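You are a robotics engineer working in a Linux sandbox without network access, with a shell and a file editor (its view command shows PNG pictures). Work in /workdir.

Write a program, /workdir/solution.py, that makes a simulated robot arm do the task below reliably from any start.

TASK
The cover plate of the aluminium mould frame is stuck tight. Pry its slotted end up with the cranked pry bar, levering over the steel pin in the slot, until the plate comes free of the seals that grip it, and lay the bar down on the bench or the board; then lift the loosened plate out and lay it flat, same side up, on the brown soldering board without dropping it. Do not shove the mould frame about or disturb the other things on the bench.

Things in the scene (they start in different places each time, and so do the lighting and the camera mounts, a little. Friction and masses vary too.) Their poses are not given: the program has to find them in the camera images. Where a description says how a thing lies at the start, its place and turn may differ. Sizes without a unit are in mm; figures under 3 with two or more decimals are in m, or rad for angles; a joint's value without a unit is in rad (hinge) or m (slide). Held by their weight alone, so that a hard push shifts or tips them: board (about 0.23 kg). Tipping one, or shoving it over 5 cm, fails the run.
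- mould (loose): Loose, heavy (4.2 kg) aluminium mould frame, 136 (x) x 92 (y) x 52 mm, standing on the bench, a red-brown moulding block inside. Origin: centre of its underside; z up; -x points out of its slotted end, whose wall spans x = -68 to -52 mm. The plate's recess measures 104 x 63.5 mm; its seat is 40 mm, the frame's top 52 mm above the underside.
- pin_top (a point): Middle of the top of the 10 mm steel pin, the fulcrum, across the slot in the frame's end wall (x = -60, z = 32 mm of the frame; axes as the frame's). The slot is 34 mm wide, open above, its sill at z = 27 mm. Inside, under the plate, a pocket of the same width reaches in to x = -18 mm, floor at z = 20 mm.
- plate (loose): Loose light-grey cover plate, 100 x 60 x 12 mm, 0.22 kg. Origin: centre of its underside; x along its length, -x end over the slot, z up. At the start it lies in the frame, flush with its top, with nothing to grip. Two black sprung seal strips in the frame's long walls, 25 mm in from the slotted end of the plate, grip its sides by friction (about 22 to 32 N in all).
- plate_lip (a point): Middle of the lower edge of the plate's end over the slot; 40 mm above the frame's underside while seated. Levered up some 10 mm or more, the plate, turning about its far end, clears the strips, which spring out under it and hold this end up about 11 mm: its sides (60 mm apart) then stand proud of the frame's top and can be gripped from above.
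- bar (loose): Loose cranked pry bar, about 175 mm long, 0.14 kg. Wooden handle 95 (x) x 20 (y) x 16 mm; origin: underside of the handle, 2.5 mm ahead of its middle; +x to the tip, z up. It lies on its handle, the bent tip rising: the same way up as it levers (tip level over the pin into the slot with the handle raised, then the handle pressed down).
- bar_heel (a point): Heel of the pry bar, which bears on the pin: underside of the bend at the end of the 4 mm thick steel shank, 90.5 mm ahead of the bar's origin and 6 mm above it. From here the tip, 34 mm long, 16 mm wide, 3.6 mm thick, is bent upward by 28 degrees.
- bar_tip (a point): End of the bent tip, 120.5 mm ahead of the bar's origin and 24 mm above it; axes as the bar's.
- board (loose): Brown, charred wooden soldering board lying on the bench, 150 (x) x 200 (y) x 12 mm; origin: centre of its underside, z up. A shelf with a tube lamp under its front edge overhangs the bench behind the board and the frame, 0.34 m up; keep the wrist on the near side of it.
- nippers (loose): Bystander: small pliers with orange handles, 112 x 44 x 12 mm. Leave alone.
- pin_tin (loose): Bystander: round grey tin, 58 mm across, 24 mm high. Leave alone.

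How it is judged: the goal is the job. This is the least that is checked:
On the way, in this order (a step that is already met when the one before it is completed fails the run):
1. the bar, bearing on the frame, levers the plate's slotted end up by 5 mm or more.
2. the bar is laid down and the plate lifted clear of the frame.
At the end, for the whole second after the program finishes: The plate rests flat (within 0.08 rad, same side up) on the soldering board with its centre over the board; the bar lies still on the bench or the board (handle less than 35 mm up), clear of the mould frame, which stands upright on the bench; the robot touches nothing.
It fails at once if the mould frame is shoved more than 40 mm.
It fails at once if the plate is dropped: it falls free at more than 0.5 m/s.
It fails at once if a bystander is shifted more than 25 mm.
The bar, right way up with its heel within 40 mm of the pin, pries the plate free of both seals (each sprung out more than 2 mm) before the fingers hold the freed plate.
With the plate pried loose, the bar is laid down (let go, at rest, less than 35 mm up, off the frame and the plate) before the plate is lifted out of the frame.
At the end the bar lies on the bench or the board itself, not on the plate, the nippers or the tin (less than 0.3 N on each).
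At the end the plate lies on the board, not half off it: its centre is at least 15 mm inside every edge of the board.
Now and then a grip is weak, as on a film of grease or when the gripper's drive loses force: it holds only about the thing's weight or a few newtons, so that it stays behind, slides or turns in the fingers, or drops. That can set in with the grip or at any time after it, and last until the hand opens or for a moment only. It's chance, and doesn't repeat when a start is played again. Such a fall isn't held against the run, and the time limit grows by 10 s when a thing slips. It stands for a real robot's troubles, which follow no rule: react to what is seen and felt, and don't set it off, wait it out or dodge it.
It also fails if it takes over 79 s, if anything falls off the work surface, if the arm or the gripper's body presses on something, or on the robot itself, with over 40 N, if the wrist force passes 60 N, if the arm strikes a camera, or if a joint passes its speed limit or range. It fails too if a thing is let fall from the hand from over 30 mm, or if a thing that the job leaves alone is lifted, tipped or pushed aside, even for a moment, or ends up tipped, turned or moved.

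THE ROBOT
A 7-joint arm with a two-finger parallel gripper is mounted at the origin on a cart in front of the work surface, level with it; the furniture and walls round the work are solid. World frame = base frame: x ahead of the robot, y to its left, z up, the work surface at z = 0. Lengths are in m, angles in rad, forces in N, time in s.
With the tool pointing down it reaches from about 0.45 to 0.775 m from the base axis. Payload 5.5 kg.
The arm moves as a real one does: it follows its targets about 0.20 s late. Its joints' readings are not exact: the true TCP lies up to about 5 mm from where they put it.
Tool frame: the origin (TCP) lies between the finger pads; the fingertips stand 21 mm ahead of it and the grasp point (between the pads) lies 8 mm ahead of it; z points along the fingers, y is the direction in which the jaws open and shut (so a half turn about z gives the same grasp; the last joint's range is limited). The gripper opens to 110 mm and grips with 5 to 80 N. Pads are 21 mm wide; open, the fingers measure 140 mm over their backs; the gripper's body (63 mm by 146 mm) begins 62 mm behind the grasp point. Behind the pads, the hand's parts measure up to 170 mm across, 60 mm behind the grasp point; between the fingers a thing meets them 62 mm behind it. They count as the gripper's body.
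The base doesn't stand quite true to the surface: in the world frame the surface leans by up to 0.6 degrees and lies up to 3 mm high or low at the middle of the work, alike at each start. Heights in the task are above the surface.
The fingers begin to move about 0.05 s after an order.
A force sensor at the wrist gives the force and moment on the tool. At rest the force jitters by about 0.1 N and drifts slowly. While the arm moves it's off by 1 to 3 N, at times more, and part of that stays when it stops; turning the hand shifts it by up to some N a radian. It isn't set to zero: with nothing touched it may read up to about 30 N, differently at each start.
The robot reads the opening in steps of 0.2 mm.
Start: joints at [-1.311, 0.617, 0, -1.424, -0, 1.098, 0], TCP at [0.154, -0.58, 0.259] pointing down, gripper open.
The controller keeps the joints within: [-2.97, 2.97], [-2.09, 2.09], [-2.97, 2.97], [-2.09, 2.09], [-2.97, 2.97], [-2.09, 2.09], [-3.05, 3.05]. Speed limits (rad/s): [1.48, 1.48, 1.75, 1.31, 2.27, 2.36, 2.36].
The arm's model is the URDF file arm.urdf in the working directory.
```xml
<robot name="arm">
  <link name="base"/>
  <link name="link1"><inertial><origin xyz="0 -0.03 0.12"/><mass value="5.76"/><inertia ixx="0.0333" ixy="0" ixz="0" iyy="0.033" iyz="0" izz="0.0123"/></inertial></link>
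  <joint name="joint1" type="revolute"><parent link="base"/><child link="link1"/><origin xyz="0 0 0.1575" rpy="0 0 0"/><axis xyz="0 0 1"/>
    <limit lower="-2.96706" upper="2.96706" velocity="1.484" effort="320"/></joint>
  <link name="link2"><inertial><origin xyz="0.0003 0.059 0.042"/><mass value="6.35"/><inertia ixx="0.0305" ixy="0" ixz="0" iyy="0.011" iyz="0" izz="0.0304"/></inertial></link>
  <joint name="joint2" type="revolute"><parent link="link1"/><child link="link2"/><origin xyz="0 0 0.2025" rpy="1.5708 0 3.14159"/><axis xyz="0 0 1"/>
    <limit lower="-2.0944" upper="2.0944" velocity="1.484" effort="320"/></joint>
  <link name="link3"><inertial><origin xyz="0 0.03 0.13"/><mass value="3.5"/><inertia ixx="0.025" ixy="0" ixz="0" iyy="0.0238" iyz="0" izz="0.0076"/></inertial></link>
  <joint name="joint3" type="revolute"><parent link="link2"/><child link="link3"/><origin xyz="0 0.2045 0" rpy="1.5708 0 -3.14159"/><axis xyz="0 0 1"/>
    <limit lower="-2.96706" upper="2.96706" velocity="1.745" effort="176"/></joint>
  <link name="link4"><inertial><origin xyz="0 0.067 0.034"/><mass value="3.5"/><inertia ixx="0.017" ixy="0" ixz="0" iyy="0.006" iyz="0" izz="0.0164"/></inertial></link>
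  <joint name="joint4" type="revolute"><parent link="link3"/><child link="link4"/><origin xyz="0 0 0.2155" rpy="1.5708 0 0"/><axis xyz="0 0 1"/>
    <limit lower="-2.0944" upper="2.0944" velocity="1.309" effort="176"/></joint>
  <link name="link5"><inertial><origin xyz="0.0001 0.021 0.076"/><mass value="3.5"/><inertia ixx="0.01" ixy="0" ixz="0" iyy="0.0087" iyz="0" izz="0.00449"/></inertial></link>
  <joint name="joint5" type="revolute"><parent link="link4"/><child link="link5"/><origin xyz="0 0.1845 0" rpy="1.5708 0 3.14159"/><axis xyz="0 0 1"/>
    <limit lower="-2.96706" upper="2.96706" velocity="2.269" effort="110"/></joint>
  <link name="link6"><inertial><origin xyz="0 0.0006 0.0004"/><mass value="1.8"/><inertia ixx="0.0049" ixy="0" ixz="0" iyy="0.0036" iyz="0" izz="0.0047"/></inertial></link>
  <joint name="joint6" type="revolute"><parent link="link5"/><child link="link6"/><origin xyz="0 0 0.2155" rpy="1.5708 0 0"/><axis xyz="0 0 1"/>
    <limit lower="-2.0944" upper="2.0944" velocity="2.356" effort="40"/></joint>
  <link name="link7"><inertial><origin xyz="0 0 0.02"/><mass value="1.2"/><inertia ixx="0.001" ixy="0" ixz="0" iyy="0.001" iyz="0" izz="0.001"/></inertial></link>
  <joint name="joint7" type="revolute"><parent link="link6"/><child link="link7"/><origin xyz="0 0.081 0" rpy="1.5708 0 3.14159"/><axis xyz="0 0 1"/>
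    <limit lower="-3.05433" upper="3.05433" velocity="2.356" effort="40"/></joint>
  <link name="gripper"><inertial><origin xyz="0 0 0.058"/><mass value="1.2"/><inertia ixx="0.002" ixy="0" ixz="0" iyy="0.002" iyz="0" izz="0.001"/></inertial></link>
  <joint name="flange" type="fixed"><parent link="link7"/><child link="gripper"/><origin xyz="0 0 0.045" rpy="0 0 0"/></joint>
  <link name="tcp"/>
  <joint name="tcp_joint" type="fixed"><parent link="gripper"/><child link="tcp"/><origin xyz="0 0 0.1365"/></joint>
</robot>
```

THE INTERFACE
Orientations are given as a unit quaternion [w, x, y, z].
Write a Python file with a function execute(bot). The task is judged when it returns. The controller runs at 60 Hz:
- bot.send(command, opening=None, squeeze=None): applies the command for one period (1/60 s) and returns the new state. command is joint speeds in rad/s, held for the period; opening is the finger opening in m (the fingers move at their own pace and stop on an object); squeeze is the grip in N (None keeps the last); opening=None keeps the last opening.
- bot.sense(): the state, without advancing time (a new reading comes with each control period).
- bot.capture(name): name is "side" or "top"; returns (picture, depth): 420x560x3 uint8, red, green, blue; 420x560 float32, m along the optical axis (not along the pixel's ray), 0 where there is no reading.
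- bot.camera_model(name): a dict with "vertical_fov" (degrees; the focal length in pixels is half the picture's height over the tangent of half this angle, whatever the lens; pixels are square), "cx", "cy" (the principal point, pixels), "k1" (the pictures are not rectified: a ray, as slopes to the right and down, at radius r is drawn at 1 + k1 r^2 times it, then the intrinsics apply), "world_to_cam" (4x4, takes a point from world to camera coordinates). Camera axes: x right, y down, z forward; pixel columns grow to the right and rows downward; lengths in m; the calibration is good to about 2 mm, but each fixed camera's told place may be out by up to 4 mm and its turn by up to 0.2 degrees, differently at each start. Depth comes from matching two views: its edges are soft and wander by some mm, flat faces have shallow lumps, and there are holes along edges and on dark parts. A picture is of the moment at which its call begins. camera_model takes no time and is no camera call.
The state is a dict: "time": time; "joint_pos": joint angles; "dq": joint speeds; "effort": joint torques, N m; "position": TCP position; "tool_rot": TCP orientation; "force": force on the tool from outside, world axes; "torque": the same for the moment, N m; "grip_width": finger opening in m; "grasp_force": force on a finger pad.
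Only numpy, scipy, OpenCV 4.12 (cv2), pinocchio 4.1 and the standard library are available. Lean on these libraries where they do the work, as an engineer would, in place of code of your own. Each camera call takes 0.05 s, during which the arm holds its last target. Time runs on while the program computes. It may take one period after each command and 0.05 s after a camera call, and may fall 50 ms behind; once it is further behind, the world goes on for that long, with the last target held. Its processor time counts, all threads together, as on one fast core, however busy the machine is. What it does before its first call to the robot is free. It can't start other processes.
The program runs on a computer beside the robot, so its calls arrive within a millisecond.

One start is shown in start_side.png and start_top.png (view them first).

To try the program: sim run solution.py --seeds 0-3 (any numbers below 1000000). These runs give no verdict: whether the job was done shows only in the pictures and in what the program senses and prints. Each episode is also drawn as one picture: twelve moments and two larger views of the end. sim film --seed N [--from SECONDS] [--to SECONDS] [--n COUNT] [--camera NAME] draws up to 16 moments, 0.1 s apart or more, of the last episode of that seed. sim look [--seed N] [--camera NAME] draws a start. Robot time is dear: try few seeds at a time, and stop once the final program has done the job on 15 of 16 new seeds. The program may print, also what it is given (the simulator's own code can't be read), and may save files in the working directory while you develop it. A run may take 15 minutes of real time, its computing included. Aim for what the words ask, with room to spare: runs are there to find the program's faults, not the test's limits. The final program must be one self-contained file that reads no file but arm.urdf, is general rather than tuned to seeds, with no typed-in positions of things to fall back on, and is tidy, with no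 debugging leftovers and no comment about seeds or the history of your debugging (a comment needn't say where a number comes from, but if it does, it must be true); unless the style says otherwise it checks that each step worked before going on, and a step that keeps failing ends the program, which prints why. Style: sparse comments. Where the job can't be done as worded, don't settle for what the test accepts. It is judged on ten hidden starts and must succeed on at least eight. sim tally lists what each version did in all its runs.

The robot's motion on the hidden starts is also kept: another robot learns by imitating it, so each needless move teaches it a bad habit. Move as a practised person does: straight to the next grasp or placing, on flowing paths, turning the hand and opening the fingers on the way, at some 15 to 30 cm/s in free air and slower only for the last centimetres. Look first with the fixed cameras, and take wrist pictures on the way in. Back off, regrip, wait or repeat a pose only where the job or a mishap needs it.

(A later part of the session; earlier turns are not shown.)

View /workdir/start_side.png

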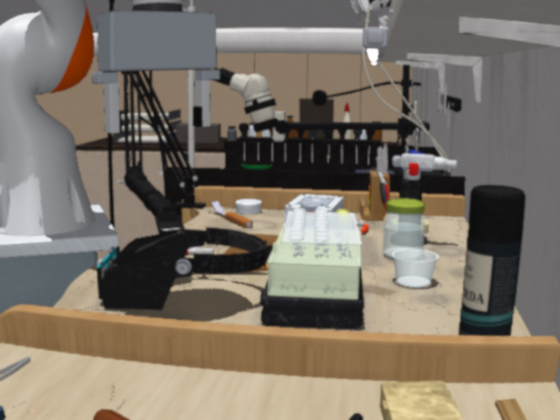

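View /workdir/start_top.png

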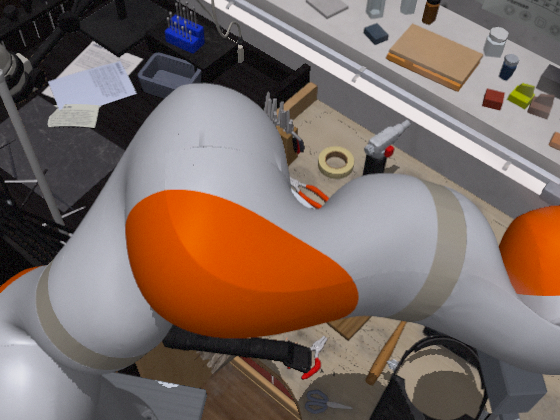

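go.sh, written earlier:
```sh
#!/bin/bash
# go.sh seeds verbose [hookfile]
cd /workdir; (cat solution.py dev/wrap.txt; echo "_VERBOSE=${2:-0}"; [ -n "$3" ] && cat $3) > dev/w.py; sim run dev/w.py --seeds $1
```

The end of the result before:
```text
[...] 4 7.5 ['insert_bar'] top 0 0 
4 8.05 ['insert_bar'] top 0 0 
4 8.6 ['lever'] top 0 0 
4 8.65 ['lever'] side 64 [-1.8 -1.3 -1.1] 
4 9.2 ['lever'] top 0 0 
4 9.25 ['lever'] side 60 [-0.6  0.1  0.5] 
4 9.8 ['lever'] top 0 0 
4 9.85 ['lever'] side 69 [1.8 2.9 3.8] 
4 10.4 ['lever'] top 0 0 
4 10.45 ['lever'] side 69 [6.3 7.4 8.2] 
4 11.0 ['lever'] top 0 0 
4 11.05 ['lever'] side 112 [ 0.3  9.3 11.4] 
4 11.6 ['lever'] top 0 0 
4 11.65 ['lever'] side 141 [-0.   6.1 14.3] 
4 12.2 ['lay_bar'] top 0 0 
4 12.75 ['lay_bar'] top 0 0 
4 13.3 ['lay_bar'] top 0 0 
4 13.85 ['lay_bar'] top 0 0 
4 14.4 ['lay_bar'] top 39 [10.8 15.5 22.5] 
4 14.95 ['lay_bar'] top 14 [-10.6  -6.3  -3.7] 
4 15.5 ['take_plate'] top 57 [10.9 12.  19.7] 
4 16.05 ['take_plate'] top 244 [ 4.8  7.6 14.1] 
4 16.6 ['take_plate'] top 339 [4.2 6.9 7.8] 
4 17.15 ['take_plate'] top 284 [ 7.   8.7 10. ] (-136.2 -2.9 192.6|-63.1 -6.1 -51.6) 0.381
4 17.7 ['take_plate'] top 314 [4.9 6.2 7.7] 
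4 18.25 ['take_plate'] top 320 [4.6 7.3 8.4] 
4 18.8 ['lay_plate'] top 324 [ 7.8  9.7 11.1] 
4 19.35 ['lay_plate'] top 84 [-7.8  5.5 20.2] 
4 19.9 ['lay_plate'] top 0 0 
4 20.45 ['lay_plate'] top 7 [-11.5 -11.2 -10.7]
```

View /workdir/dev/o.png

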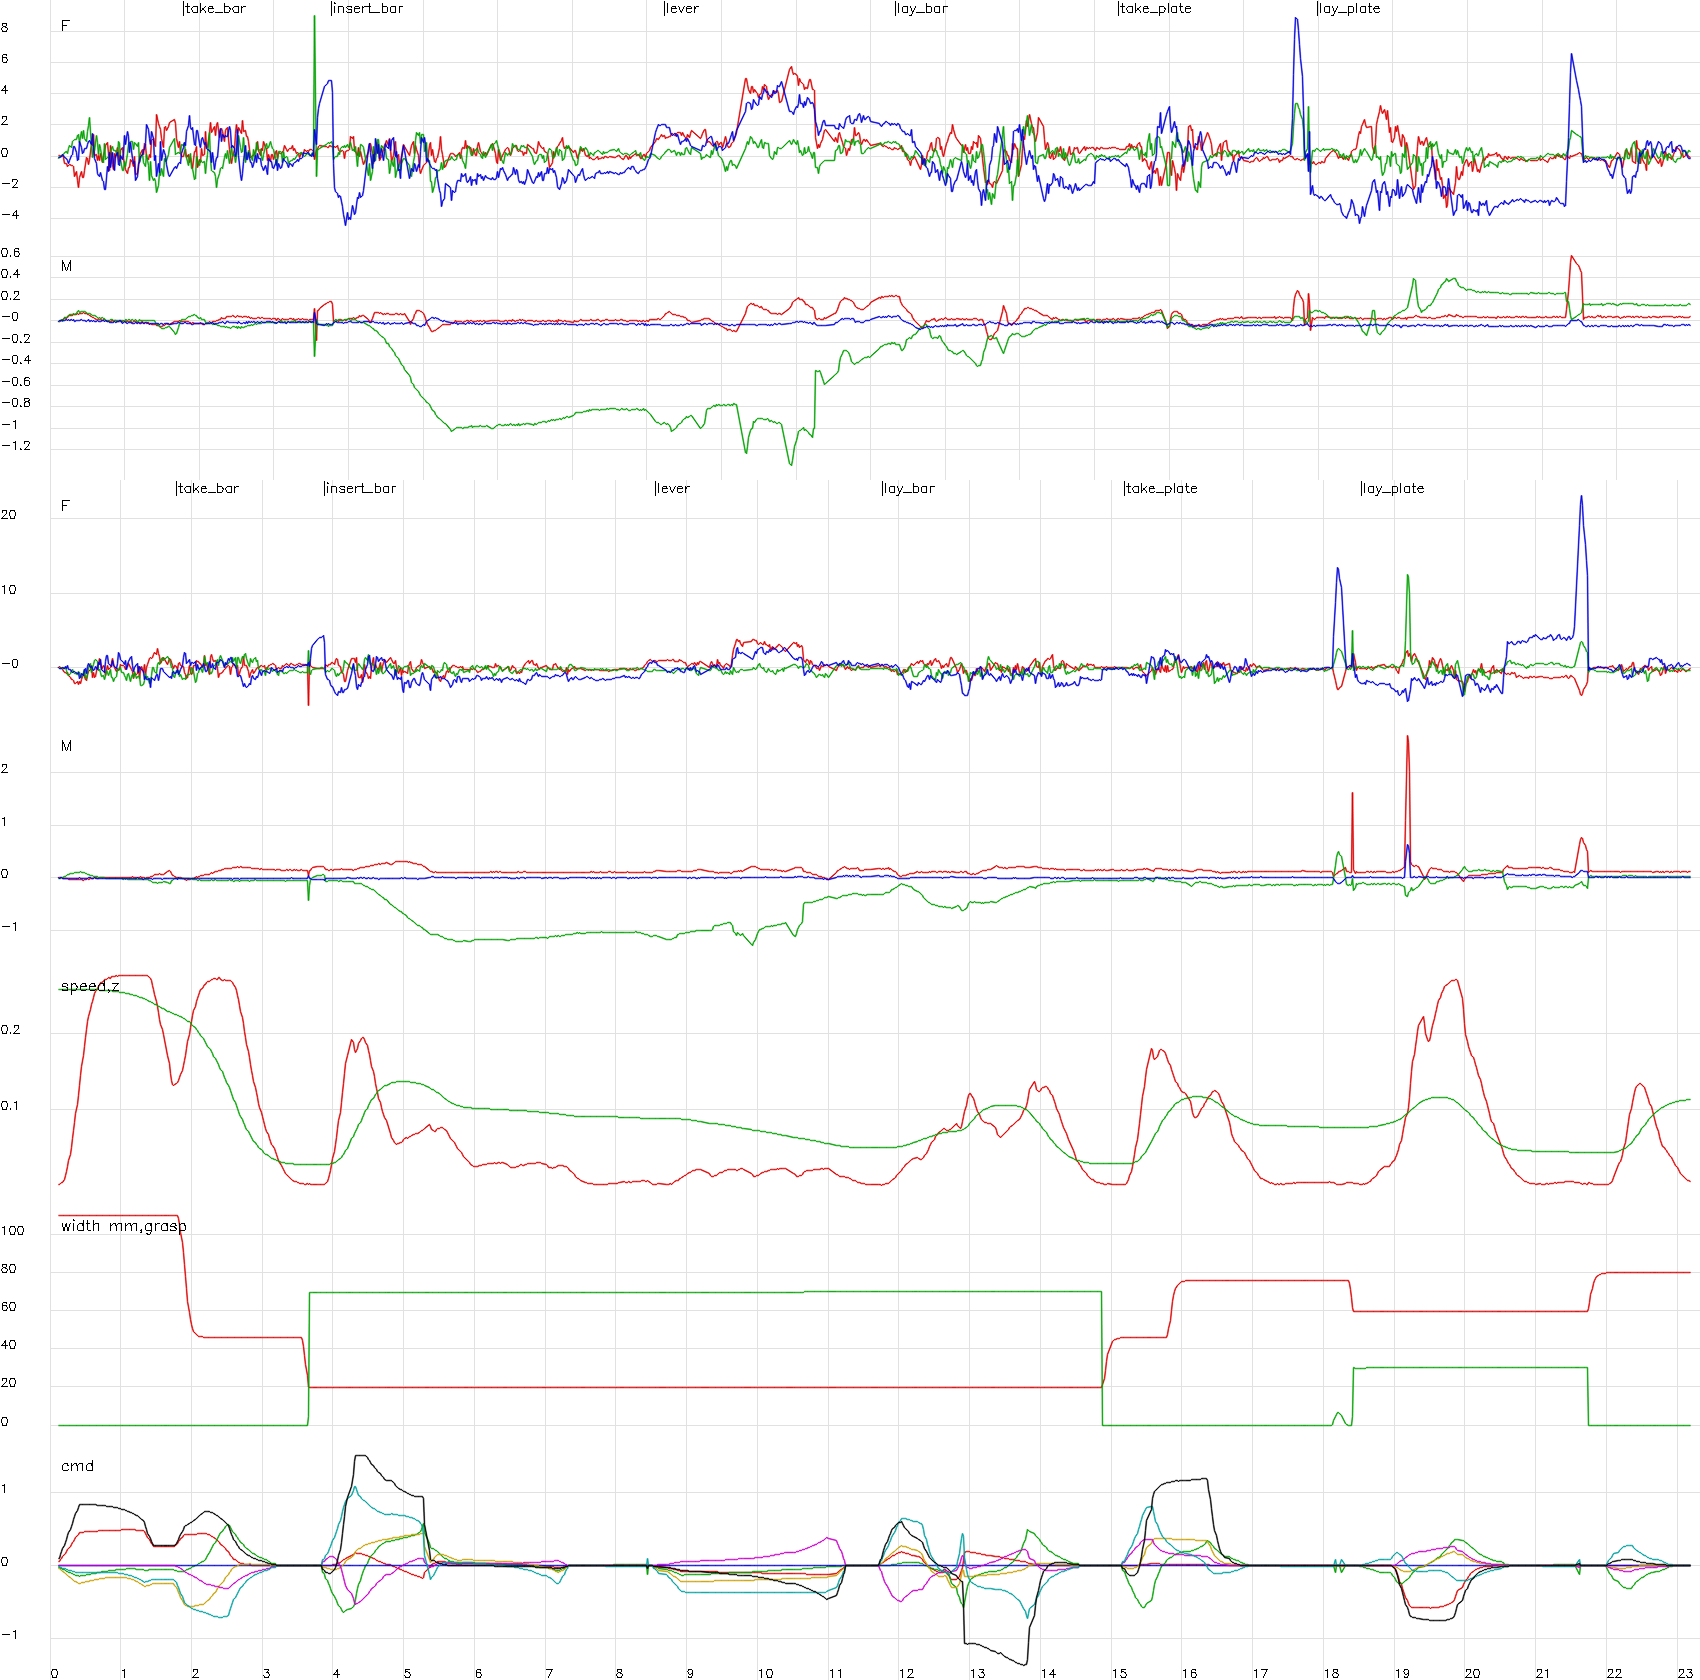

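```bash
cd /workdir; cat > dev/a11.py <<'E'
import sys;sys.path.insert(0,'/workdir')
from solution import *
import pickle,time
np.set_printoptions(precision=4,suppress=True,linewidth=200)
S=lambda p:"(%.1f %.1f %.1f|%.1f %.1f %.1f)"%(*(p.translation*1e3),*np.degrees(pin.rpy.matrixToRpy(p.rotation)))
ims=[]
for f in '234':
    log,pics,ev=pickle.load(open(f'dev/r{f}.pkl','rb'))
    s,m,c,d=[p for p in pics if p[0]['time']>1][0];cam=Camera(m);v=View(cam,c,d);b0=v.bar()[0]
    print(S(b0.actInv(View(cam,*pics[-1][2:],v.bench).bar()[0])))
    g=np.array([l[1]['grasp_force'] for l in log]);i=np.flatnonzero(g>50)[-1];i0=np.flatnonzero(g>50)[0]
    W=np.array([np.r_[l[1]['force']@b0.rotation,l[1]['torque']@b0.rotation] for l in log])
    print(W[i-8:i].mean(0)-W[i+4:i+16].mean(0))
    if f!='2':
        for t in (5.8,13.8 if f=='3' else 14.9,20.4):
            p=[p for p in pics if p[0]['time']>=t][0];ims.append(cv2.resize(p[2][150:330,190:420,::-1],None,fx=2.5,fy=2.5,interpolation=cv2.INTER_CUBIC))
cv2.imwrite('dev/o.png',np.vstack([np.hstack(ims[:3]),np.hstack(ims[3:])]))
E
python3 dev/a11.py
```

View /workdir/dev/o.png

```text
(-0.7 -0.2 -0.0|0.0 0.0 -0.2)
[-0.1422 -0.049  -1.4569 -0.001   0.0231 -0.0004]
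(-0.6 -0.9 -0.0|0.0 -0.0 0.5)
[ 0.0251  0.0254 -1.6183 -0.0008  0.0231 -0.0005]
(1.0 -0.3 -0.0|-0.0 -0.0 0.1)
[-0.0328 -0.0994 -1.5276  0.0016  0.0004 -0.0008]
```

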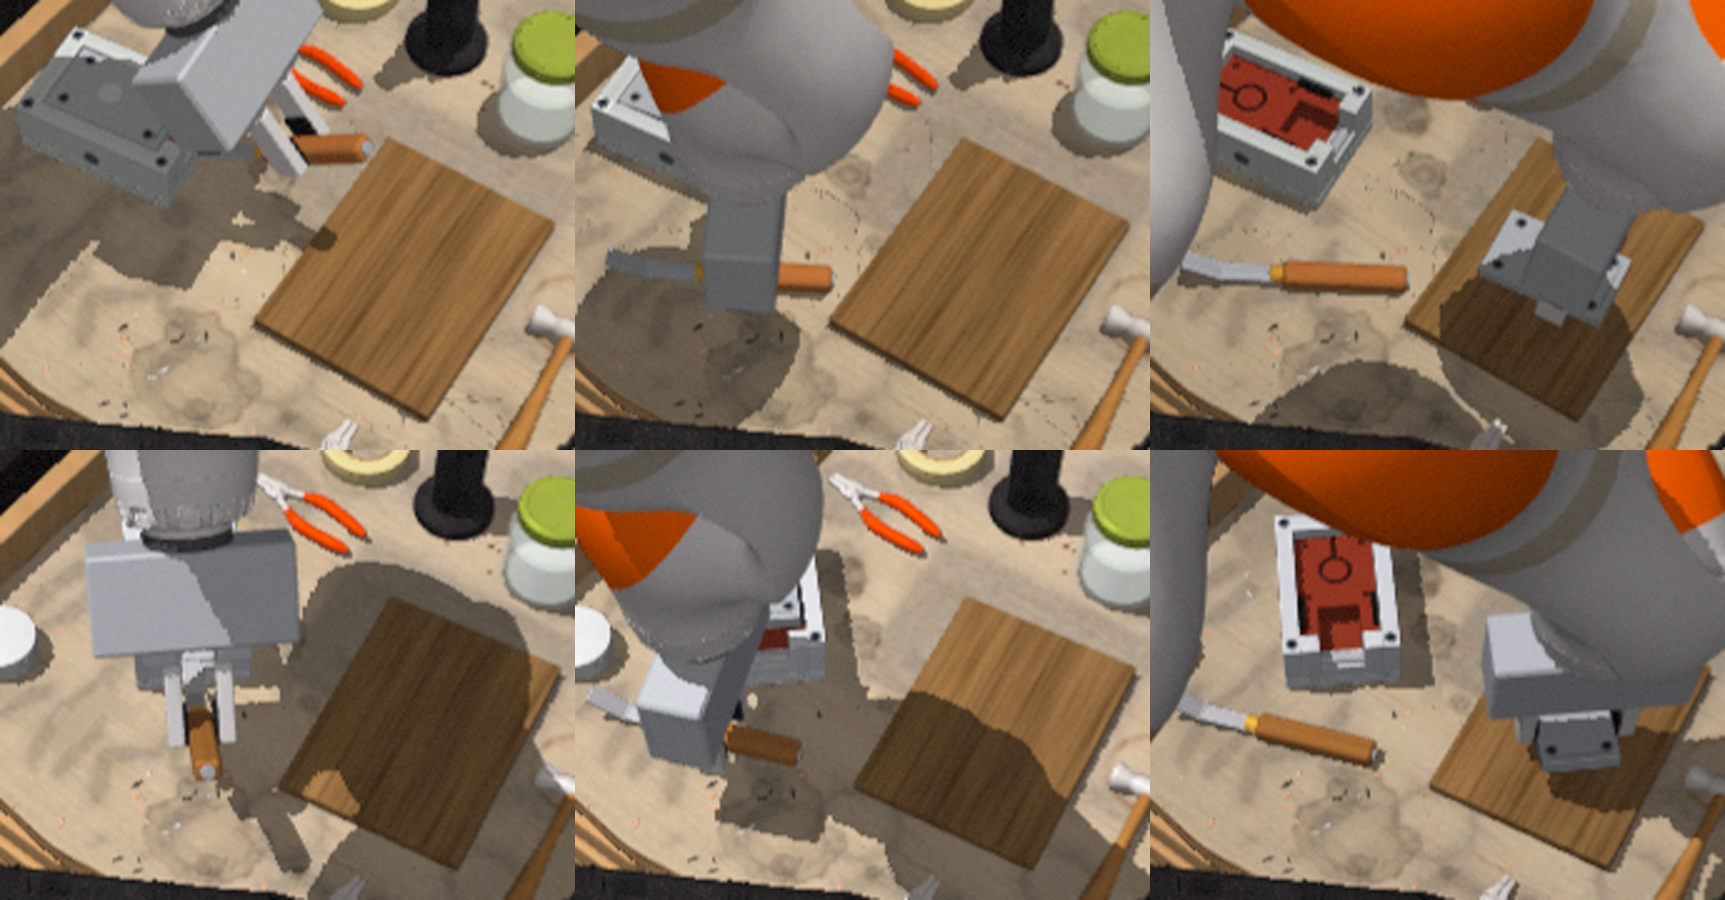

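```bash
cd /workdir; python3 - <<'E'
s=open('solution.py').read()
def rep(a,b):
    global s
    assert s.count(a)==1,a
    s=s.replace(a,b)
def between(a,b,new):
    global s
    i=s.index(a);j=s.index(b,i) if b else len(s)
    s=s[:i]+new+s[j:]
rep("import itertools\n","import itertools\nfrom contextlib import suppress\n")
rep("import map_coordinates","import map_coordinates, uniform_filter1d")
rep('''def at_height(''','''def pitch(pose):
    return np.arcsin(-pose.rotation[2, 0])


def at_height(''')
rep("TRIES = 4","TRIES = 5")
rep("BAR_GRIP_X = 0.012\nBAR_OPENING = 0.046\n","BAR_BALANCE = 0.026\nHANDLE_WIDTH = 0.02\n")
rep("FINGERTIP = 0.021\n","SQUEEZE = 25\nFINGERTIP = 0.021\nPAD_HALF = 0.0105\nFINGER_THICK = 0.015\n")
rep("PLATE_THICK = 0.012\n","PLATE_SIZE = (0.1, 0.06)\nPLATE_THICK = 0.012\n")
rep("PLATE_PROPPED = shift(0.05, 0, 0.04)","PLATE_PROPPED = shift(0.051, 0, 0.04)")
rep('''        _, end, top = abs(HAND_BODY).max(0)
''','')
rep("[-top])","[-0.124])");rep("[side * end]","[side * 0.073]")
rep('''        dark = 1 - green / cv2.morphologyEx(green, cv2.MORPH_CLOSE, cv2.getStructuringElement(cv2.MORPH_ELLIPSE, (7, 7)))
''','''        around = cv2.morphologyEx(green, cv2.MORPH_CLOSE, cv2.getStructuringElement(cv2.MORPH_ELLIPSE, (7, 7)))
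        dark = 1 - green / around
''')
rep("(score > 0.3) & self.in_reach","(score > 0.3) & (around > 55) & self.in_reach")
between("    def plate(self):","            corners = pixels[[a",'''    def plate(self):
        pixels = self.screws()
        spots = self.points(pixels)
        diagonals = np.argwhere(abs(cdist(spots, spots) - 2 * np.linalg.norm(PLATE_SCREWS[0])) < 0.015)
        middles = pixels[diagonals].mean(1)
        fits = []
        for (a, d), (b, c) in diagonals[np.argwhere(cdist(middles, middles) < 2)]:
            length, width = spots[c] - spots[a], spots[b] - spots[a]
            if a > d or abs(np.linalg.norm(width) - 0.042) > 0.012 or np.cross(length, width)[2] <= 0:
                continue
''')
between("    def bar(self):","class Arm:",'''    def bar(self, frame):
        """The bar's pose and how it lies: "flat" on the bench, in the "slot", or "askew"."""
        pixels, rough = self.handle()
        if np.median(sample(self.height, pixels)) < 0.0165:
            middle = self.camera.on_plane(pixels, self.bench * shift(z=0.008)).mean(0)
            guess = self.bench * shift(*middle) * turn("z", heading(rough)) * shift(0.001)
            return self.fit_bar(guess, guess, (0.003, 0.01, 1e-4, 1e-3, 1e-3, 0.2)), "flat"
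        heel = frame.actInv(rough * HEEL)
        seated = shift(0.002, 0, PIN_RADIUS) * PIN_AXIS * turn("y", pitch(heel))
        if np.linalg.norm(heel.translation - seated.translation) < 0.022 and abs(heading(heel)) < 0.3:
            return self.fit_bar(rough, frame * seated * HEEL.inverse(), (0.002, 0.002, 3e-4, 1e-3, 0.2, 0.02)), "slot"
        return self.fit_bar(rough, rough, (0.003, 0.003, 0.001, 1e-3, 0.03, 0.1)), "askew"

    def handle_blobs(self, least):
        return blobs((abs(self.redness - 0.38) < 0.13) & self.in_reach & (abs(self.height - 0.07) < 0.075), least)

    def handle(self):
        """The handle's pixels and the bar's rough pose; the yellow ferrule marks the front."""
        for pixels in self.handle_blobs(150):
            spots = self.points(pixels)
            centred = pixels - pixels.mean(0)
            along, across = np.linalg.svd(centred, full_matrices=False)[2] @ centred.T
            core = abs(across) < 2.5
            axis, middle = np.polyfit(along[core], spots[core], 1)
            length = np.sqrt(12) * along.std() * np.linalg.norm(axis)
            width = np.sqrt(12) * across.std() * np.linalg.norm(middle - self.camera.origin) / self.camera.focal
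            if abs(length - 0.092) > 0.022 or abs(width - 0.022) > 0.007:
                continue
            middle += 0.007 * unit(middle - self.camera.origin)
            for x in (unit(axis), -unit(axis)):
                pose = pose_from(middle, x, UP - x * x[2]) * shift(0.001, 0, -0.008)
                ferrule = self.camera.project(apply(pose, grid(np.linspace(0.04, 0.058, 10), [0], [0.01])))
                if sample(self.yellowness, ferrule).max() > np.median(sample(self.yellowness, pixels)) + 0.13:
                    return pixels, pose
        raise Trouble("the bar is not in sight")

    def fit_bar(self, pose, expected, slack):
        """Fit the bar's outline, with its heel held near that of `expected` by a slack for each degree of freedom."""
        def moved(step):
            return expected * HEEL * pin.exp6(step * slack) * HEEL.inverse()

        parts = []
        for corners, inside, rear, front in ((HANDLE, self.orange, -0.045, 0.04), (SHANK, self.grey, 0.058, 0.088),
                                             (TIP, self.grey, 0.094, 1)):
            points, normals = self.camera.outline(pose, corners)
            found, clear = self.edges(apply(pose, points), normals, inside, 3)
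            parts.append(np.hstack([points, normals, found])[clear & (points[:, 0] > rear) & (points[:, 0] < front)])
        points, normals, found = np.hsplit(np.vstack(parts), (3, 5))
        middle = self.camera.project(pose.act(HANDLE.mean(0)))

        def misfit(step):
            pixels = self.camera.project(apply(moved(step), np.vstack([points, HANDLE.mean(0)])))
            return np.concatenate([((pixels[:-1] - found) * normals).sum(1), 0.6 * (pixels[-1] - middle), step])

        return moved(least_squares(misfit, np.zeros(6), loss="soft_l1", x_scale="jac", max_nfev=25).x)

    def bar_is_at(self, bar):
        """Whether the handle's rear end, which sticks out of the hand, shows where this pose puts it."""
        corners = self.camera.project(apply(bar, HANDLE))
        rear = corners[:4].mean(0)
        back = unit(rear - corners[4:].mean(0))
        for pixels in self.handle_blobs(30):
            along, across = [back, [back[1], -back[0]]] @ (pixels - rear).T
            drift = np.hypot(along.max() + 1 - ((corners - rear) @ back).max(), across[along > along.max() - 12].mean())
            if drift < 2.5:
                return True
        return False

    def plate_is_at(self, plate):
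        points = apply(plate, grid(np.linspace(-0.043, 0.043, 12), np.linspace(-0.023, 0.023, 7), [PLATE_THICK]))
        pixels = self.camera.project(points)
        above = (self.points(pixels) - points)[:, 2]
        agrees = ((abs(above) < 0.007) & (sample(self.grey, pixels) > 0.5))[above < 0.012]
        return len(agrees) > 8 and agrees.mean() > 0.75

    def plate_rise(self, frame):
        """How far the plate's slotted end stands above the frame; None if the arm hides it."""
        spots = grid(np.linspace(-0.035, -0.005, 8), np.linspace(-0.016, 0.016, 8), [FRAME_TOP + 0.006])
        x, _, z = apply(frame.inverse(), self.points(self.camera.project(apply(frame, spots)))).T
        return np.median((z - FRAME_TOP) * 0.1 / (0.05 - x)) if (z < FRAME_TOP + 0.025).all() else None


''')
rep('''        return path(np.interp(np.linspace(0, times[-1], int(times[-1] / DT) + 2)[1:], times, along))
''','''        targets = path(np.interp(np.linspace(0, times[-1], int(times[-1] / DT) + 2), times, along))
        return uniform_filter1d(np.pad(targets, ((4, 4), (0, 0)), "reflect", reflect_type="odd"), 9, axis=0)[5:-4]
''')
rep("        self.opening = self.squeeze = None\n","        self.opening = None\n")
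rep("squeeze=self.squeeze)","squeeze=SQUEEZE)")
rep('''    def force(self, periods=2):
        return np.mean(self.forces[-periods:], 0)
''','''    def pushed(self, force, direction=None):
        """A test of whether the force on the hand has changed by so much from what it is now."""
        rest = np.median(self.forces[-8:], 0)
        if direction is None:
            return lambda: np.linalg.norm(self.forces[-1] - rest) > force
        return lambda: (self.forces[-1] - rest) @ direction > force
''')
between("    def follow(self","    def halt",'''    def move(self, poses, until=lambda: False, **limits):
        """Follow a plan and, unless it ends at speed, let the arm catch up. Halt and return True if `until` holds."""
        targets = self.plan(poses, **limits)
        for i in range(len(targets) + (0 if limits.get("end") else 30)):
            if i >= len(targets) and abs(self.q - self.state["joint_pos"]).max() < 0.0012:
                break
            self.step(targets[min(i, len(targets) - 1)])
            if until():
                self.halt()
                return True
        return False

''')
between("    def touch_down(self",None,'''    def touch_down(self, depth, speed, force):
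        return self.move([shift(z=-depth) * self.target], self.pushed(force, UP), speed=speed, end=speed)

    def fingers(self, opening):
        self.opening = opening
        widths = []
        while len(widths) < 10 or (np.ptp(widths[-4:]) > 0.001 and len(widths) < 60):
            self.step(self.q)
            widths.append(self.state["grip_width"])

    def holds(self, width):
        return abs(self.state["grip_width"] - width) < 0.006

    def grasp(self, width):
        """Close the fingers; True if they press firmly on something this wide."""
        self.fingers(0.0)
        return self.holds(width) and self.state["grasp_force"] > SQUEEZE / 2


def fingertips(inner, outer):
    reach = outer / 2 + FINGER_THICK
    return grid((-PAD_HALF, PAD_HALF), (-reach, -inner / 2, inner / 2, reach), [FINGERTIP])


class Job:
    def __init__(self, bot):
        self.bot = bot
        self.arm = Arm(bot)
        self.camera = Camera(bot.camera_model("top"))
        self.shelf = self.find_shelf()
        self.ranges = []
        self.bench = self.frame = self.board = self.bar_home = None
        self.grip = None  # the hand's pose on the thing it holds
        self.span = HANDLE_WIDTH
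        self.plate_free = self.bar_laid = False

    @property
    def gape(self):
        return min(0.11, self.span + 0.02)

    def lost(self):
        return not self.arm.holds(self.span)

    def find_shelf(self):
        view = View(self.camera, *self.bot.capture("top"), shift())
        high = blobs(cv2.erode(np.uint8(abs(view.height - 0.37) < 0.05), None), 1)
        return view.points(max(high, key=len)[::11])

    def look(self, register=False):
        arm = self.arm
        arm.state = self.bot.sense()
        tool = arm.pose
        view = View(self.camera, *self.bot.capture("top"), self.bench)
        self.bench = view.bench
        arm.coast(2)
        if register and (seen := view.hand(tool)):
            across, along, sight = seen
            self.ranges.append(arm.offset @ sight + along)
            arm.offset = arm.offset + across + sight * (np.mean(self.ranges) - arm.offset @ sight)
        return view

    def survey(self):
        arm = self.arm
        if self.bench is None:
            arm.move([shift(-0.03, -0.09, 0.03) * LOOKOUT, LOOKOUT], end=0.16)
            arm.coast(8)
        else:
            here = arm.target
            arm.move([at_height(here, max(0.2, here.translation[2])), LOOKOUT], arm.pushed(20))
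        view = self.look(register=True)
        if not self.ranges:
            raise Trouble("the gripper is not in sight")
        arm.coast(2)
        if self.frame is None:
            self.frame, self.board = view.frame(), view.board()
        else:
            with suppress(Trouble):  # a fallen thing may cover them
                self.frame = view.frame()
            with suppress(Trouble):
                self.board = view.board()
        arm.coast(2)
        return view

    def clearance(self, points, margin=0.002):
        """The least height of the points above the bench, the board or the frame."""
        gaps = [apply(self.bench.inverse(), points)[:, 2]]
        for pose, half, top in ((self.board, BOARD_HALF, BOARD_TOP), (self.frame, FRAME_HALF, FRAME_TOP)):
            local = apply(pose.inverse(), points)
            gaps.append(local[(abs(local[:, :2]) < half + margin).all(1), 2] - top)
        return np.concatenate(gaps).min()

    def strain(self, poses):
        """A penalty for poses that fold the elbow, straighten the wrist or bring it near the shelf."""
        arm, q, cost = self.arm, self.arm.q, 0
        for pose in poses:
            try:
                q = arm.ik(pose, q)
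            except Trouble:
                return np.inf
            shelf_gap = cdist([arm.data.oMi[6].translation], self.shelf).min()
            cost += (np.maximum([(abs(q[3]) - 2) / 0.1, (0.3 - q[5]) / 0.2, (0.12 - shelf_gap) / 0.03], 0) ** 2).sum()
        return cost

    def in_slot(self, dip, short, gap=0.0025):
        """The bar with its tip dipping by `dip` degrees, its heel `short` of the pin and `gap` above it."""
        return self.frame * PIN_AXIS * turn("y", dip * DEG) * shift(-short, 0, PIN_RADIUS + gap) * BLADE.inverse()

    def choose_grip(self, bar, stages):
        options = []
        for lean, back in grid(np.arange(-16, 17, 4) * DEG, (0, 0.015, 0.035, 0.055)):
            tips = shift(BAR_BALANCE - back, 0, 0.004 + PAD_HALF * abs(np.sin(lean)))
            options.append((2 * abs(lean) + 60 * back, tips * turn("y", lean) * shift(z=FINGERTIP) * DOWN))
        least, best = np.inf, None
        for cost, grip in sorted(options, key=lambda option: option[0]):
            if cost < least and self.clearance(apply(bar * grip, fingertips(HANDLE_WIDTH, self.gape))) > 0.001:
                cost += self.strain([stage * grip for stage in (bar, shift(z=0.06) * bar, *stages)])
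                if cost < least:
                    least, best = cost, grip
        if best is None:
            raise Trouble("there is no way to grip the bar")
        return best

    def arc(self, start, goal):
        """Two poses that carry the bar from start to goal as low as the frame allows."""
        for z in np.arange(0.07, 0.16, 0.01):
            ends = [at_height(pose, max(z, pose.translation[2] + 0.01)) for pose in (start, goal)]
            between = (pin.SE3.Interpolate(*ends, s) * self.grip.inverse() for s in np.linspace(0.1, 0.9, 9))
            if self.clearance(np.vstack([apply(bar, BAR_POINTS) for bar in between]), 0.012) > 0.02:
                break
        return ends

    def take_bar(self, bar, lie):
        arm = self.arm
        self.span = HANDLE_WIDTH
        stages = [] if lie == "askew" else [self.in_slot(7, 0.058), self.in_slot(7, 0.012), self.in_slot(-32, 0, 0)]
        self.grip = self.choose_grip(bar, [*stages, self.bar_home])
        grasp = bar * self.grip
        arm.opening = self.gape
        unsure = 0.0 if lie == "flat" else 0.02
        route = [arm.fk(arm.q + 0.25 * arm.dq), shift(z=0.1) * grasp, shift(z=unsure) * grasp]
        if arm.move(route, arm.pushed(9, UP)):
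            raise Trouble("the fingers met something on the way to the bar")
        if unsure:
            arm.touch_down(unsure, 0.008, 3)
        self.bar_laid = False
        if not arm.grasp(HANDLE_WIDTH):
            arm.fingers(self.gape)
            if not arm.grasp(HANDLE_WIDTH):
                arm.fingers(self.gape)
                raise Trouble("the fingers got no firm hold on the bar")
        self.look(register=lie == "flat")
        self.grip = bar.actInv(arm.pose)
        self.grip.translation[1] = 0  # the jaws centre the handle

    def insert_bar(self):
        arm = self.arm
        before, mouth, under = (self.in_slot(7, short) * self.grip for short in (0.058, 0.042, 0.012))
        if arm.move([*self.arc(arm.target, before), before, mouth], self.lost, end=0.02):
            raise Trouble("the bar slipped out of the fingers")
        bar = arm.pose * self.grip.inverse()
        if not self.look().bar_is_at(bar):
            fault = "the bar shifted in the fingers"
        elif arm.move([under, self.in_slot(1, -0.0015, 0.002) * self.grip], arm.pushed(8), speed=0.03):
            fault = "the bar's tip did not go under the plate"
        elif not arm.touch_down(0.007, 0.006, 1.0):
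            fault = "the bar's heel did not bear on the pin"
        else:
            return
        arm.move([mouth, before], arm.pushed(20), speed=0.05)
        self.lay_bar(arm.target, sure=False)
        raise Trouble(fault)

    def rocked(self, angles):
        """Hand poses that rock the bar on its heel to these angles of the handle above level, in degrees."""
        heel = self.arm.target * self.grip.inverse() * HEEL
        now = pitch(self.frame.actInv(heel))
        return [heel * turn("y", angle * DEG - now) * HEEL.inverse() * self.grip for angle in angles]

    def lever(self):
        arm = self.arm
        jammed, moments = arm.pushed(30), []

        def handle_angle():
            return pitch(self.frame.actInv(arm.pose * self.grip.inverse())) / DEG

        def watch():
            if handle_angle() < 12:
                moments.append(arm.state["torque"] @ self.frame.rotation[:, 1])
            return jammed() or self.lost()

        stopped = arm.move(self.rocked(np.linspace(handle_angle(), -3, 7)[1:]), watch, spin=0.28)
        bar = arm.pose * self.grip.inverse()
        view = self.look()
        rise = view.plate_rise(self.frame)
        snapped = (abs(np.subtract(moments[3:], moments[:-3])) > 0.15).any()  # the seals let go with a jolt
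        self.plate_free = snapped and not stopped if rise is None else rise > 0.0105
        if stopped or not self.plate_free:
            arm.fingers(self.gape)  # the bar stays wedged in the slot
            raise Trouble("the levering stroke did not free the plate")

    def withdraw_bar(self):
        arm = self.arm
        eased = shift(z=0.003) * self.rocked([12])[0]
        clear, out = (shift(*-distance * self.frame.rotation[:, 0]) * eased for distance in (0.036, 0.054))
        caught = arm.pushed(15)
        if arm.move([eased, clear], lambda: caught() or self.lost(), speed=0.08, spin=0.5, end=0.06):
            raise Trouble("the bar did not come out of the slot")
        return out

    def lay_bar(self, start, sure=True):
        arm = self.arm
        hover = 0.0008 if sure else 0.02
        goal = shift(z=hover) * self.bar_home * self.grip
        landed = arm.pushed(9, UP)
        if arm.move([start, *self.arc(start, goal), goal], lambda: landed() or self.lost()):
            raise Trouble("the bar slipped on its way to the bench")
        if not sure:
            arm.touch_down(hover, 0.012, 8)
        arm.fingers(self.gape)
        self.bar_laid = self.look(register=True).bar_is_at(self.bar_home)

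    def choose_plate_grasp(self, plate):
        """A grasp with the fingertips level with the plate's top, how far they can sink from there, and the span gripped."""
        options = []
        for quarter, along in itertools.product(range(4), (0.04, -0.04, 0.2, -0.2, 0.35, -0.35)):
            length, span = np.roll(PLATE_SIZE, quarter)
            top = plate * turn("z", quarter * np.pi / 2) * shift(along * length, 0, PLATE_THICK)
            grasp = top * turn("y", -np.clip(pitch(self.bench.actInv(top)), -0.5, 0.5)) * shift(z=FINGERTIP) * DOWN
            twist = np.linalg.norm(pin.log3(self.arm.target.actInv(grasp).rotation))
            bite = self.clearance(apply(grasp, fingertips(span + 0.006, span + 0.02)))
            if bite > 0.004 and twist < 2:
                cost = 2 * abs(along) + 2 * (quarter % 2) + 5 * abs(grasp.rotation[2, 1]) + 0.2 * twist - 10 * min(bite, 0.01)
                options.append((cost, grasp, bite, span))
        for _, grasp, bite, span in sorted(options, key=lambda option: option[0]):
            if self.strain([grasp]) < 2:
                return grasp, bite, span
        raise Trouble("there is no way to grip the plate")

    def take_plate(self, plate, propped):
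        arm = self.arm
        grasp, bite, self.span = self.choose_plate_grasp(plate)
        creep = 0.003 if propped else 0.012
        hover = shift(z=creep - min(bite, PLATE_THICK)) * grasp
        z = max(0.12, hover.translation[2] + 0.04)
        bumped = arm.pushed(9, UP)

        def watch():
            if arm.pose.translation[2] > 0.085:
                arm.opening = self.gape
            return bumped()

        if arm.move([at_height(arm.target, max(z, arm.target.translation[2])), at_height(hover, z), hover], watch):
            raise Trouble("the fingers met something on the way to the plate")
        if arm.touch_down(creep + 0.004, 0.004 if propped else 0.006, 1.5):
            if propped:
                arm.offset = arm.offset - UP * (self.frame.actInv(arm.pose).translation[2] - FINGERTIP - FRAME_TOP)
            arm.step(arm.ik(shift(z=0.0006) * arm.target, arm.q))
        if not arm.grasp(self.span):
            arm.fingers(self.gape)
            if not arm.grasp(self.span):
                arm.fingers(self.gape)
                raise Trouble("the fingers got no firm hold on the plate")
        self.grip = plate.actInv(arm.pose)
        seat, stuck = arm.target, arm.pushed(14, -UP)
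        if arm.move([shift(z=0.02) * seat], lambda: stuck() or self.lost(), speed=0.07, end=0.07):
            if not self.lost():
                arm.move([seat], arm.pushed(20, UP), speed=0.01)
            arm.fingers(self.gape)
            raise Trouble("the plate did not come up with the fingers")

    def lay_plate(self):
        arm = self.arm
        plate = arm.target * self.grip.inverse()
        place = self.board * turn("z", heading(self.board.actInv(plate))) * shift(z=BOARD_TOP)
        hover = shift(z=0.004) * place * self.grip
        z = max(0.125, arm.target.translation[2] + 0.025)
        landed = arm.pushed(12, UP)
        if arm.move([at_height(arm.target, z), at_height(hover, z - 0.02), hover], lambda: landed() or self.lost(), speed=0.22):
            raise Trouble("the plate slipped on its way to the board")
        arm.touch_down(0.008, 0.005, 6)
        arm.fingers(self.gape)
        arm.move([shift(z=0.08) * arm.target])
        if not self.look().plate_is_at(place):
            raise Trouble("the plate is not where it was laid")

    def on_board(self, plate):
        local = self.board.actInv(plate)
        return (abs(local.translation[:2]) < BOARD_HALF - 0.04).all() and local.rotation[2, 2] > np.cos(0.07)

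    def let_go(self):
        """After a mishap, lower what is still in the fingers until it rests on something, and open them."""
        if self.arm.opening == 0:
            if not self.lost():
                self.arm.touch_down(0.12, 0.012, 6)
            self.arm.fingers(self.gape)

    def work(self, fresh):
        """Do what is left of the job, judging from a new look."""
        view = self.survey()
        plate, propped = self.frame * PLATE_PROPPED, True
        if not fresh:
            seen = view.plate()
            seat = self.frame.actInv(seen)
            if np.linalg.norm(seat.translation - PLATE_PROPPED.translation) < 0.009 and abs(pitch(seat)) < 7.5 * DEG:
                self.plate_free = abs(pitch(seat)) > (4.5 if self.plate_free else 5.7) * DEG
            else:
                plate, propped, self.plate_free = seen, False, True
        if not (self.plate_free and self.bar_laid):
            bar, lie = view.bar(self.frame)
            self.arm.coast(2)
            if self.bar_home is None:
                self.bar_home = bar
            self.take_bar(bar, lie)
            if lie == "flat" and not self.plate_free:
                self.insert_bar()
                lie = "slot"
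            if lie == "slot":
                if not self.plate_free:
                    self.lever()
                self.lay_bar(self.withdraw_bar(), sure=fresh)
            else:
                self.lay_bar(shift(z=0.04) * self.arm.target, sure=False)
            if not (self.plate_free and self.bar_laid):
                raise Trouble("the bar's place is uncertain")
        if not self.on_board(plate):
            self.take_plate(plate, propped)
            self.lay_plate()


def execute(bot):
    job = Job(bot)
    for attempt in range(TRIES):
        try:
            job.let_go()
            job.work(fresh=job.grip is None)
        except Trouble as trouble:
            print(f"Try {attempt + 1}: {trouble}.")
        else:
            print("Done: the plate lies on the board and the bar on the bench.")
            return
    job.let_go()
    print(f"Giving up after {TRIES} tries.")
''')
open('solution.py','w').write(s)
w=open('dev/wrap.txt').read()
w=w.replace("'hand frame board bar plate slid'","'hand frame board bar plate bar_is_at plate_is_at plate_rise'").replace("'find_shelf survey choose_grip choose_spot","'survey choose_grip choose_plate_grasp").replace("stand_back","let_go").replace("'hand','slid')","'hand','bar_is_at','plate_is_at','plate_rise')")
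open('dev/wrap.txt','w').write(w)
E
rm dev/r3.pkl.bak 2>/dev/null; dev/go.sh 3 1; python3 dev/pl.py 5
```

View /workdir/dev/o.png

```text
seed 3: ran (56.42 s, 0.15 s of it while the program computed)
  peaks (forces smoothed over 0.04 s; joint_speed as a share of its limit): {'wrist_N': 5.9, 'joint_speed': 0.64}
  printed:
    0.00-0.00 let_go  
    1.63-1.63 hand [-1.4 -3.1 -0.9] -5.7 [ 596.5  -29.  -802.1] 
    1.67-1.67 frame (530.9 -161.0 4.8|-0.7 0.2 45.5) 
    1.67-1.67 board (417.5 -392.1 6.8|-0.5 0.6 79.3) 
    0.00-1.70 survey  
    1.70-1.70 bar (392.1 -217.6 4.6|-0.3 0.7 93.6) flat 
    1.73-1.73 choose_grip (26.0 0.0 25.0|180.0 -0.0 0.0) 
    3.67-3.67 hand [ 0.7 -1.3  0.2] 0.8 [ 510.   120.8 -851.6] 
    1.73-3.67 take_bar  
    5.48-5.48 bar_is_at False 
    8.37-10.18 touch_down False (-121.3 77.7 27.1|-180.0 -0.0 48.2)
    10.52-10.52 hand [-0.6 -0.1 -0.4] -2.1 [ 510.2  119.8 -851.7] 
    10.52-10.52 bar_is_at True 
    6.32-10.52 lay_bar  
    Try 1: the bar shifted in the fingers.
    10.52-10.52 let_go  
    12.52-12.52 hand [0.2 1.6 0.1] -1.7 [ 598.9  -16.5 -800.7] 
    12.55-12.55 frame (530.9 -160.9 4.8|-0.7 0.2 45.5) 
    12.55-12.55 board (417.4 -391.9 6.8|-0.5 0.6 79.3) 
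    10.52-12.58 survey  
    12.58-12.58 plate (531.8 -160.2 43.1|0.6 -0.3 -134.5) 
    12.58-12.58 bar (392.7 -217.5 4.6|-0.3 0.7 93.6) flat 
    12.62-12.62 choose_grip (26.0 0.0 25.0|180.0 -0.0 0.0) 
    14.78-14.78 hand [ 0.6 -1.5  0.2] 1.1 [ 510.4  120.9 -851.4] 
    12.62-14.78 take_bar  
    16.60-16.60 bar_is_at False 
    19.47-21.28 touch_down False (-121.3 77.6 27.2|-180.0 -0.0 48.1)
    21.62-21.62 hand [-0.8 -0.1 -0.5] 0.0 [ 510.2  119.6 -851.7] 
    21.62-21.62 bar_is_at True 
    17.43-21.62 lay_bar  
    Try 2: the bar shifted in the fingers.
    21.62-21.62 let_go  
    23.62-23.62 hand [0.3 1.6 0.2] -0.7 [ 598.9  -16.5 -800.7] 
    23.65-23.65 frame (530.9 -160.9 4.8|-0.7 0.2 45.6) 
    23.65-23.65 board (417.5 -392.0 6.8|-0.5 0.6 79.3) 
    21.62-23.68 survey  
    23.68-23.68 plate (530.3 -160.6 45.2|0.9 -0.5 -134.6) 
    23.68-23.68 bar (393.0 -217.5 4.6|-0.3 0.7 93.5) flat 
    23.72-23.72 choose_grip (26.0 0.0 25.0|180.0 -0.0 0.0) 
    25.88-25.88 hand [ 0.5 -1.5  0.1] 1.3 [ 510.6  121.  -851.3] 
    23.72-25.88 take_bar  
    27.70-27.70 bar_is_at False 
    30.57-32.38 touch_down False (-121.3 77.6 27.1|-180.0 -0.0 48.1)
    32.72-32.72 hand [-0.6 -0.  -0.4] 0.5 [ 510.2  119.6 -851.7] 
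    32.72-32.72 bar_is_at True 
    28.53-32.72 lay_bar  
    Try 3: the bar shifted in the fingers.
    32.72-32.72 let_go  
    34.72-34.72 hand [0.2 1.5 0.2] -1.3 [ 598.9  -16.5 -800.7] 
    34.75-34.75 frame (530.9 -161.0 4.8|-0.7 0.2 45.5) 
    34.75-34.75 board (417.5 -391.9 6.8|-0.5 0.6 79.3) 
    32.72-34.78 survey  
    34.78-34.78 plate (531.1 -160.5 44.2|0.8 -0.4 -134.6) 
    34.78-34.78 bar (393.2 -217.5 4.6|-0.3 0.7 93.6) flat 
    34.82-34.82 choose_grip (26.0 0.0 25.0|180.0 -0.0 0.0) 
    36.98-36.98 hand [ 0.6 -1.6  0.1] -1.1 [ 510.7  121.  -851.2] 
    34.82-36.98 take_bar  
    38.80-38.80 bar_is_at False 
    41.67-43.48 touch_down False (-121.4 77.5 27.4|-180.0 -0.0 48.1)
    43.82-43.82 hand [-0.6 -0.  -0.4] -0.0 [ 510.3  119.5 -851.7] 
    43.82-43.82 bar_is_at True 
    39.63-43.82 lay_bar  
    Try 4: the bar shifted in the fingers.
    43.82-43.82 let_go  
    45.82-45.82 hand [0.2 1.6 0.1] 0.0 [ 598.9  -16.5 -800.7] 
    45.85-45.85 frame (530.9 -161.0 4.8|-0.7 0.2 45.5) 
    45.85-45.85 board (417.5 -392.3 6.8|-0.5 0.6 79.0) 
    43.82-45.88 survey  
    45.88-45.88 plate (531.2 -160.3 44.0|0.5 -0.1 -134.5) 
    45.88-45.88 bar (393.1 -217.3 4.6|-0.3 0.7 93.6) flat 
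    45.92-45.92 choose_grip (26.0 0.0 25.0|180.0 -0.0 0.0) 
    48.08-48.08 hand [ 0.5 -1.6  0.1] 0.6 [ 510.6  121.1 -851.2] 
    45.92-48.08 take_bar  
    49.90-49.90 bar_is_at False 
    52.77-54.58 touch_down False (-121.4 77.5 27.3|-180.0 -0.0 48.1)
    54.92-54.92 hand [-0.7 -0.  -0.4] -0.2 [ 510.2  119.5 -851.7] 
    54.92-54.92 bar_is_at True 
    50.73-54.92 lay_bar  
    Try 5: the bar shifted in the fingers.
    54.92-54.92 let_go  
    Giving up after 5 tries.
    log 5 gaps [(1.55, 0.07), (3.58, 0.07), (5.4, 0.07), (10.43, 0.07), (12.43, 0.07), (14.7, 0.07), (16.52, 0.07), (21.53, 0.07), (23.53, 0.07), (25.8, 0.07), (27.62, 0.07), (32.63, 0.07), (34.63, 0.07), (36.9, 0.07), (38.72, 0.07), (43.73, 0.07), (45.73, 0.07), (48.0, 0.07), (49.82, 0.07), (54.83, 0.07)]
seed 3 drawn, picture: /workdir/pics/film_13_3.png
1 run
```

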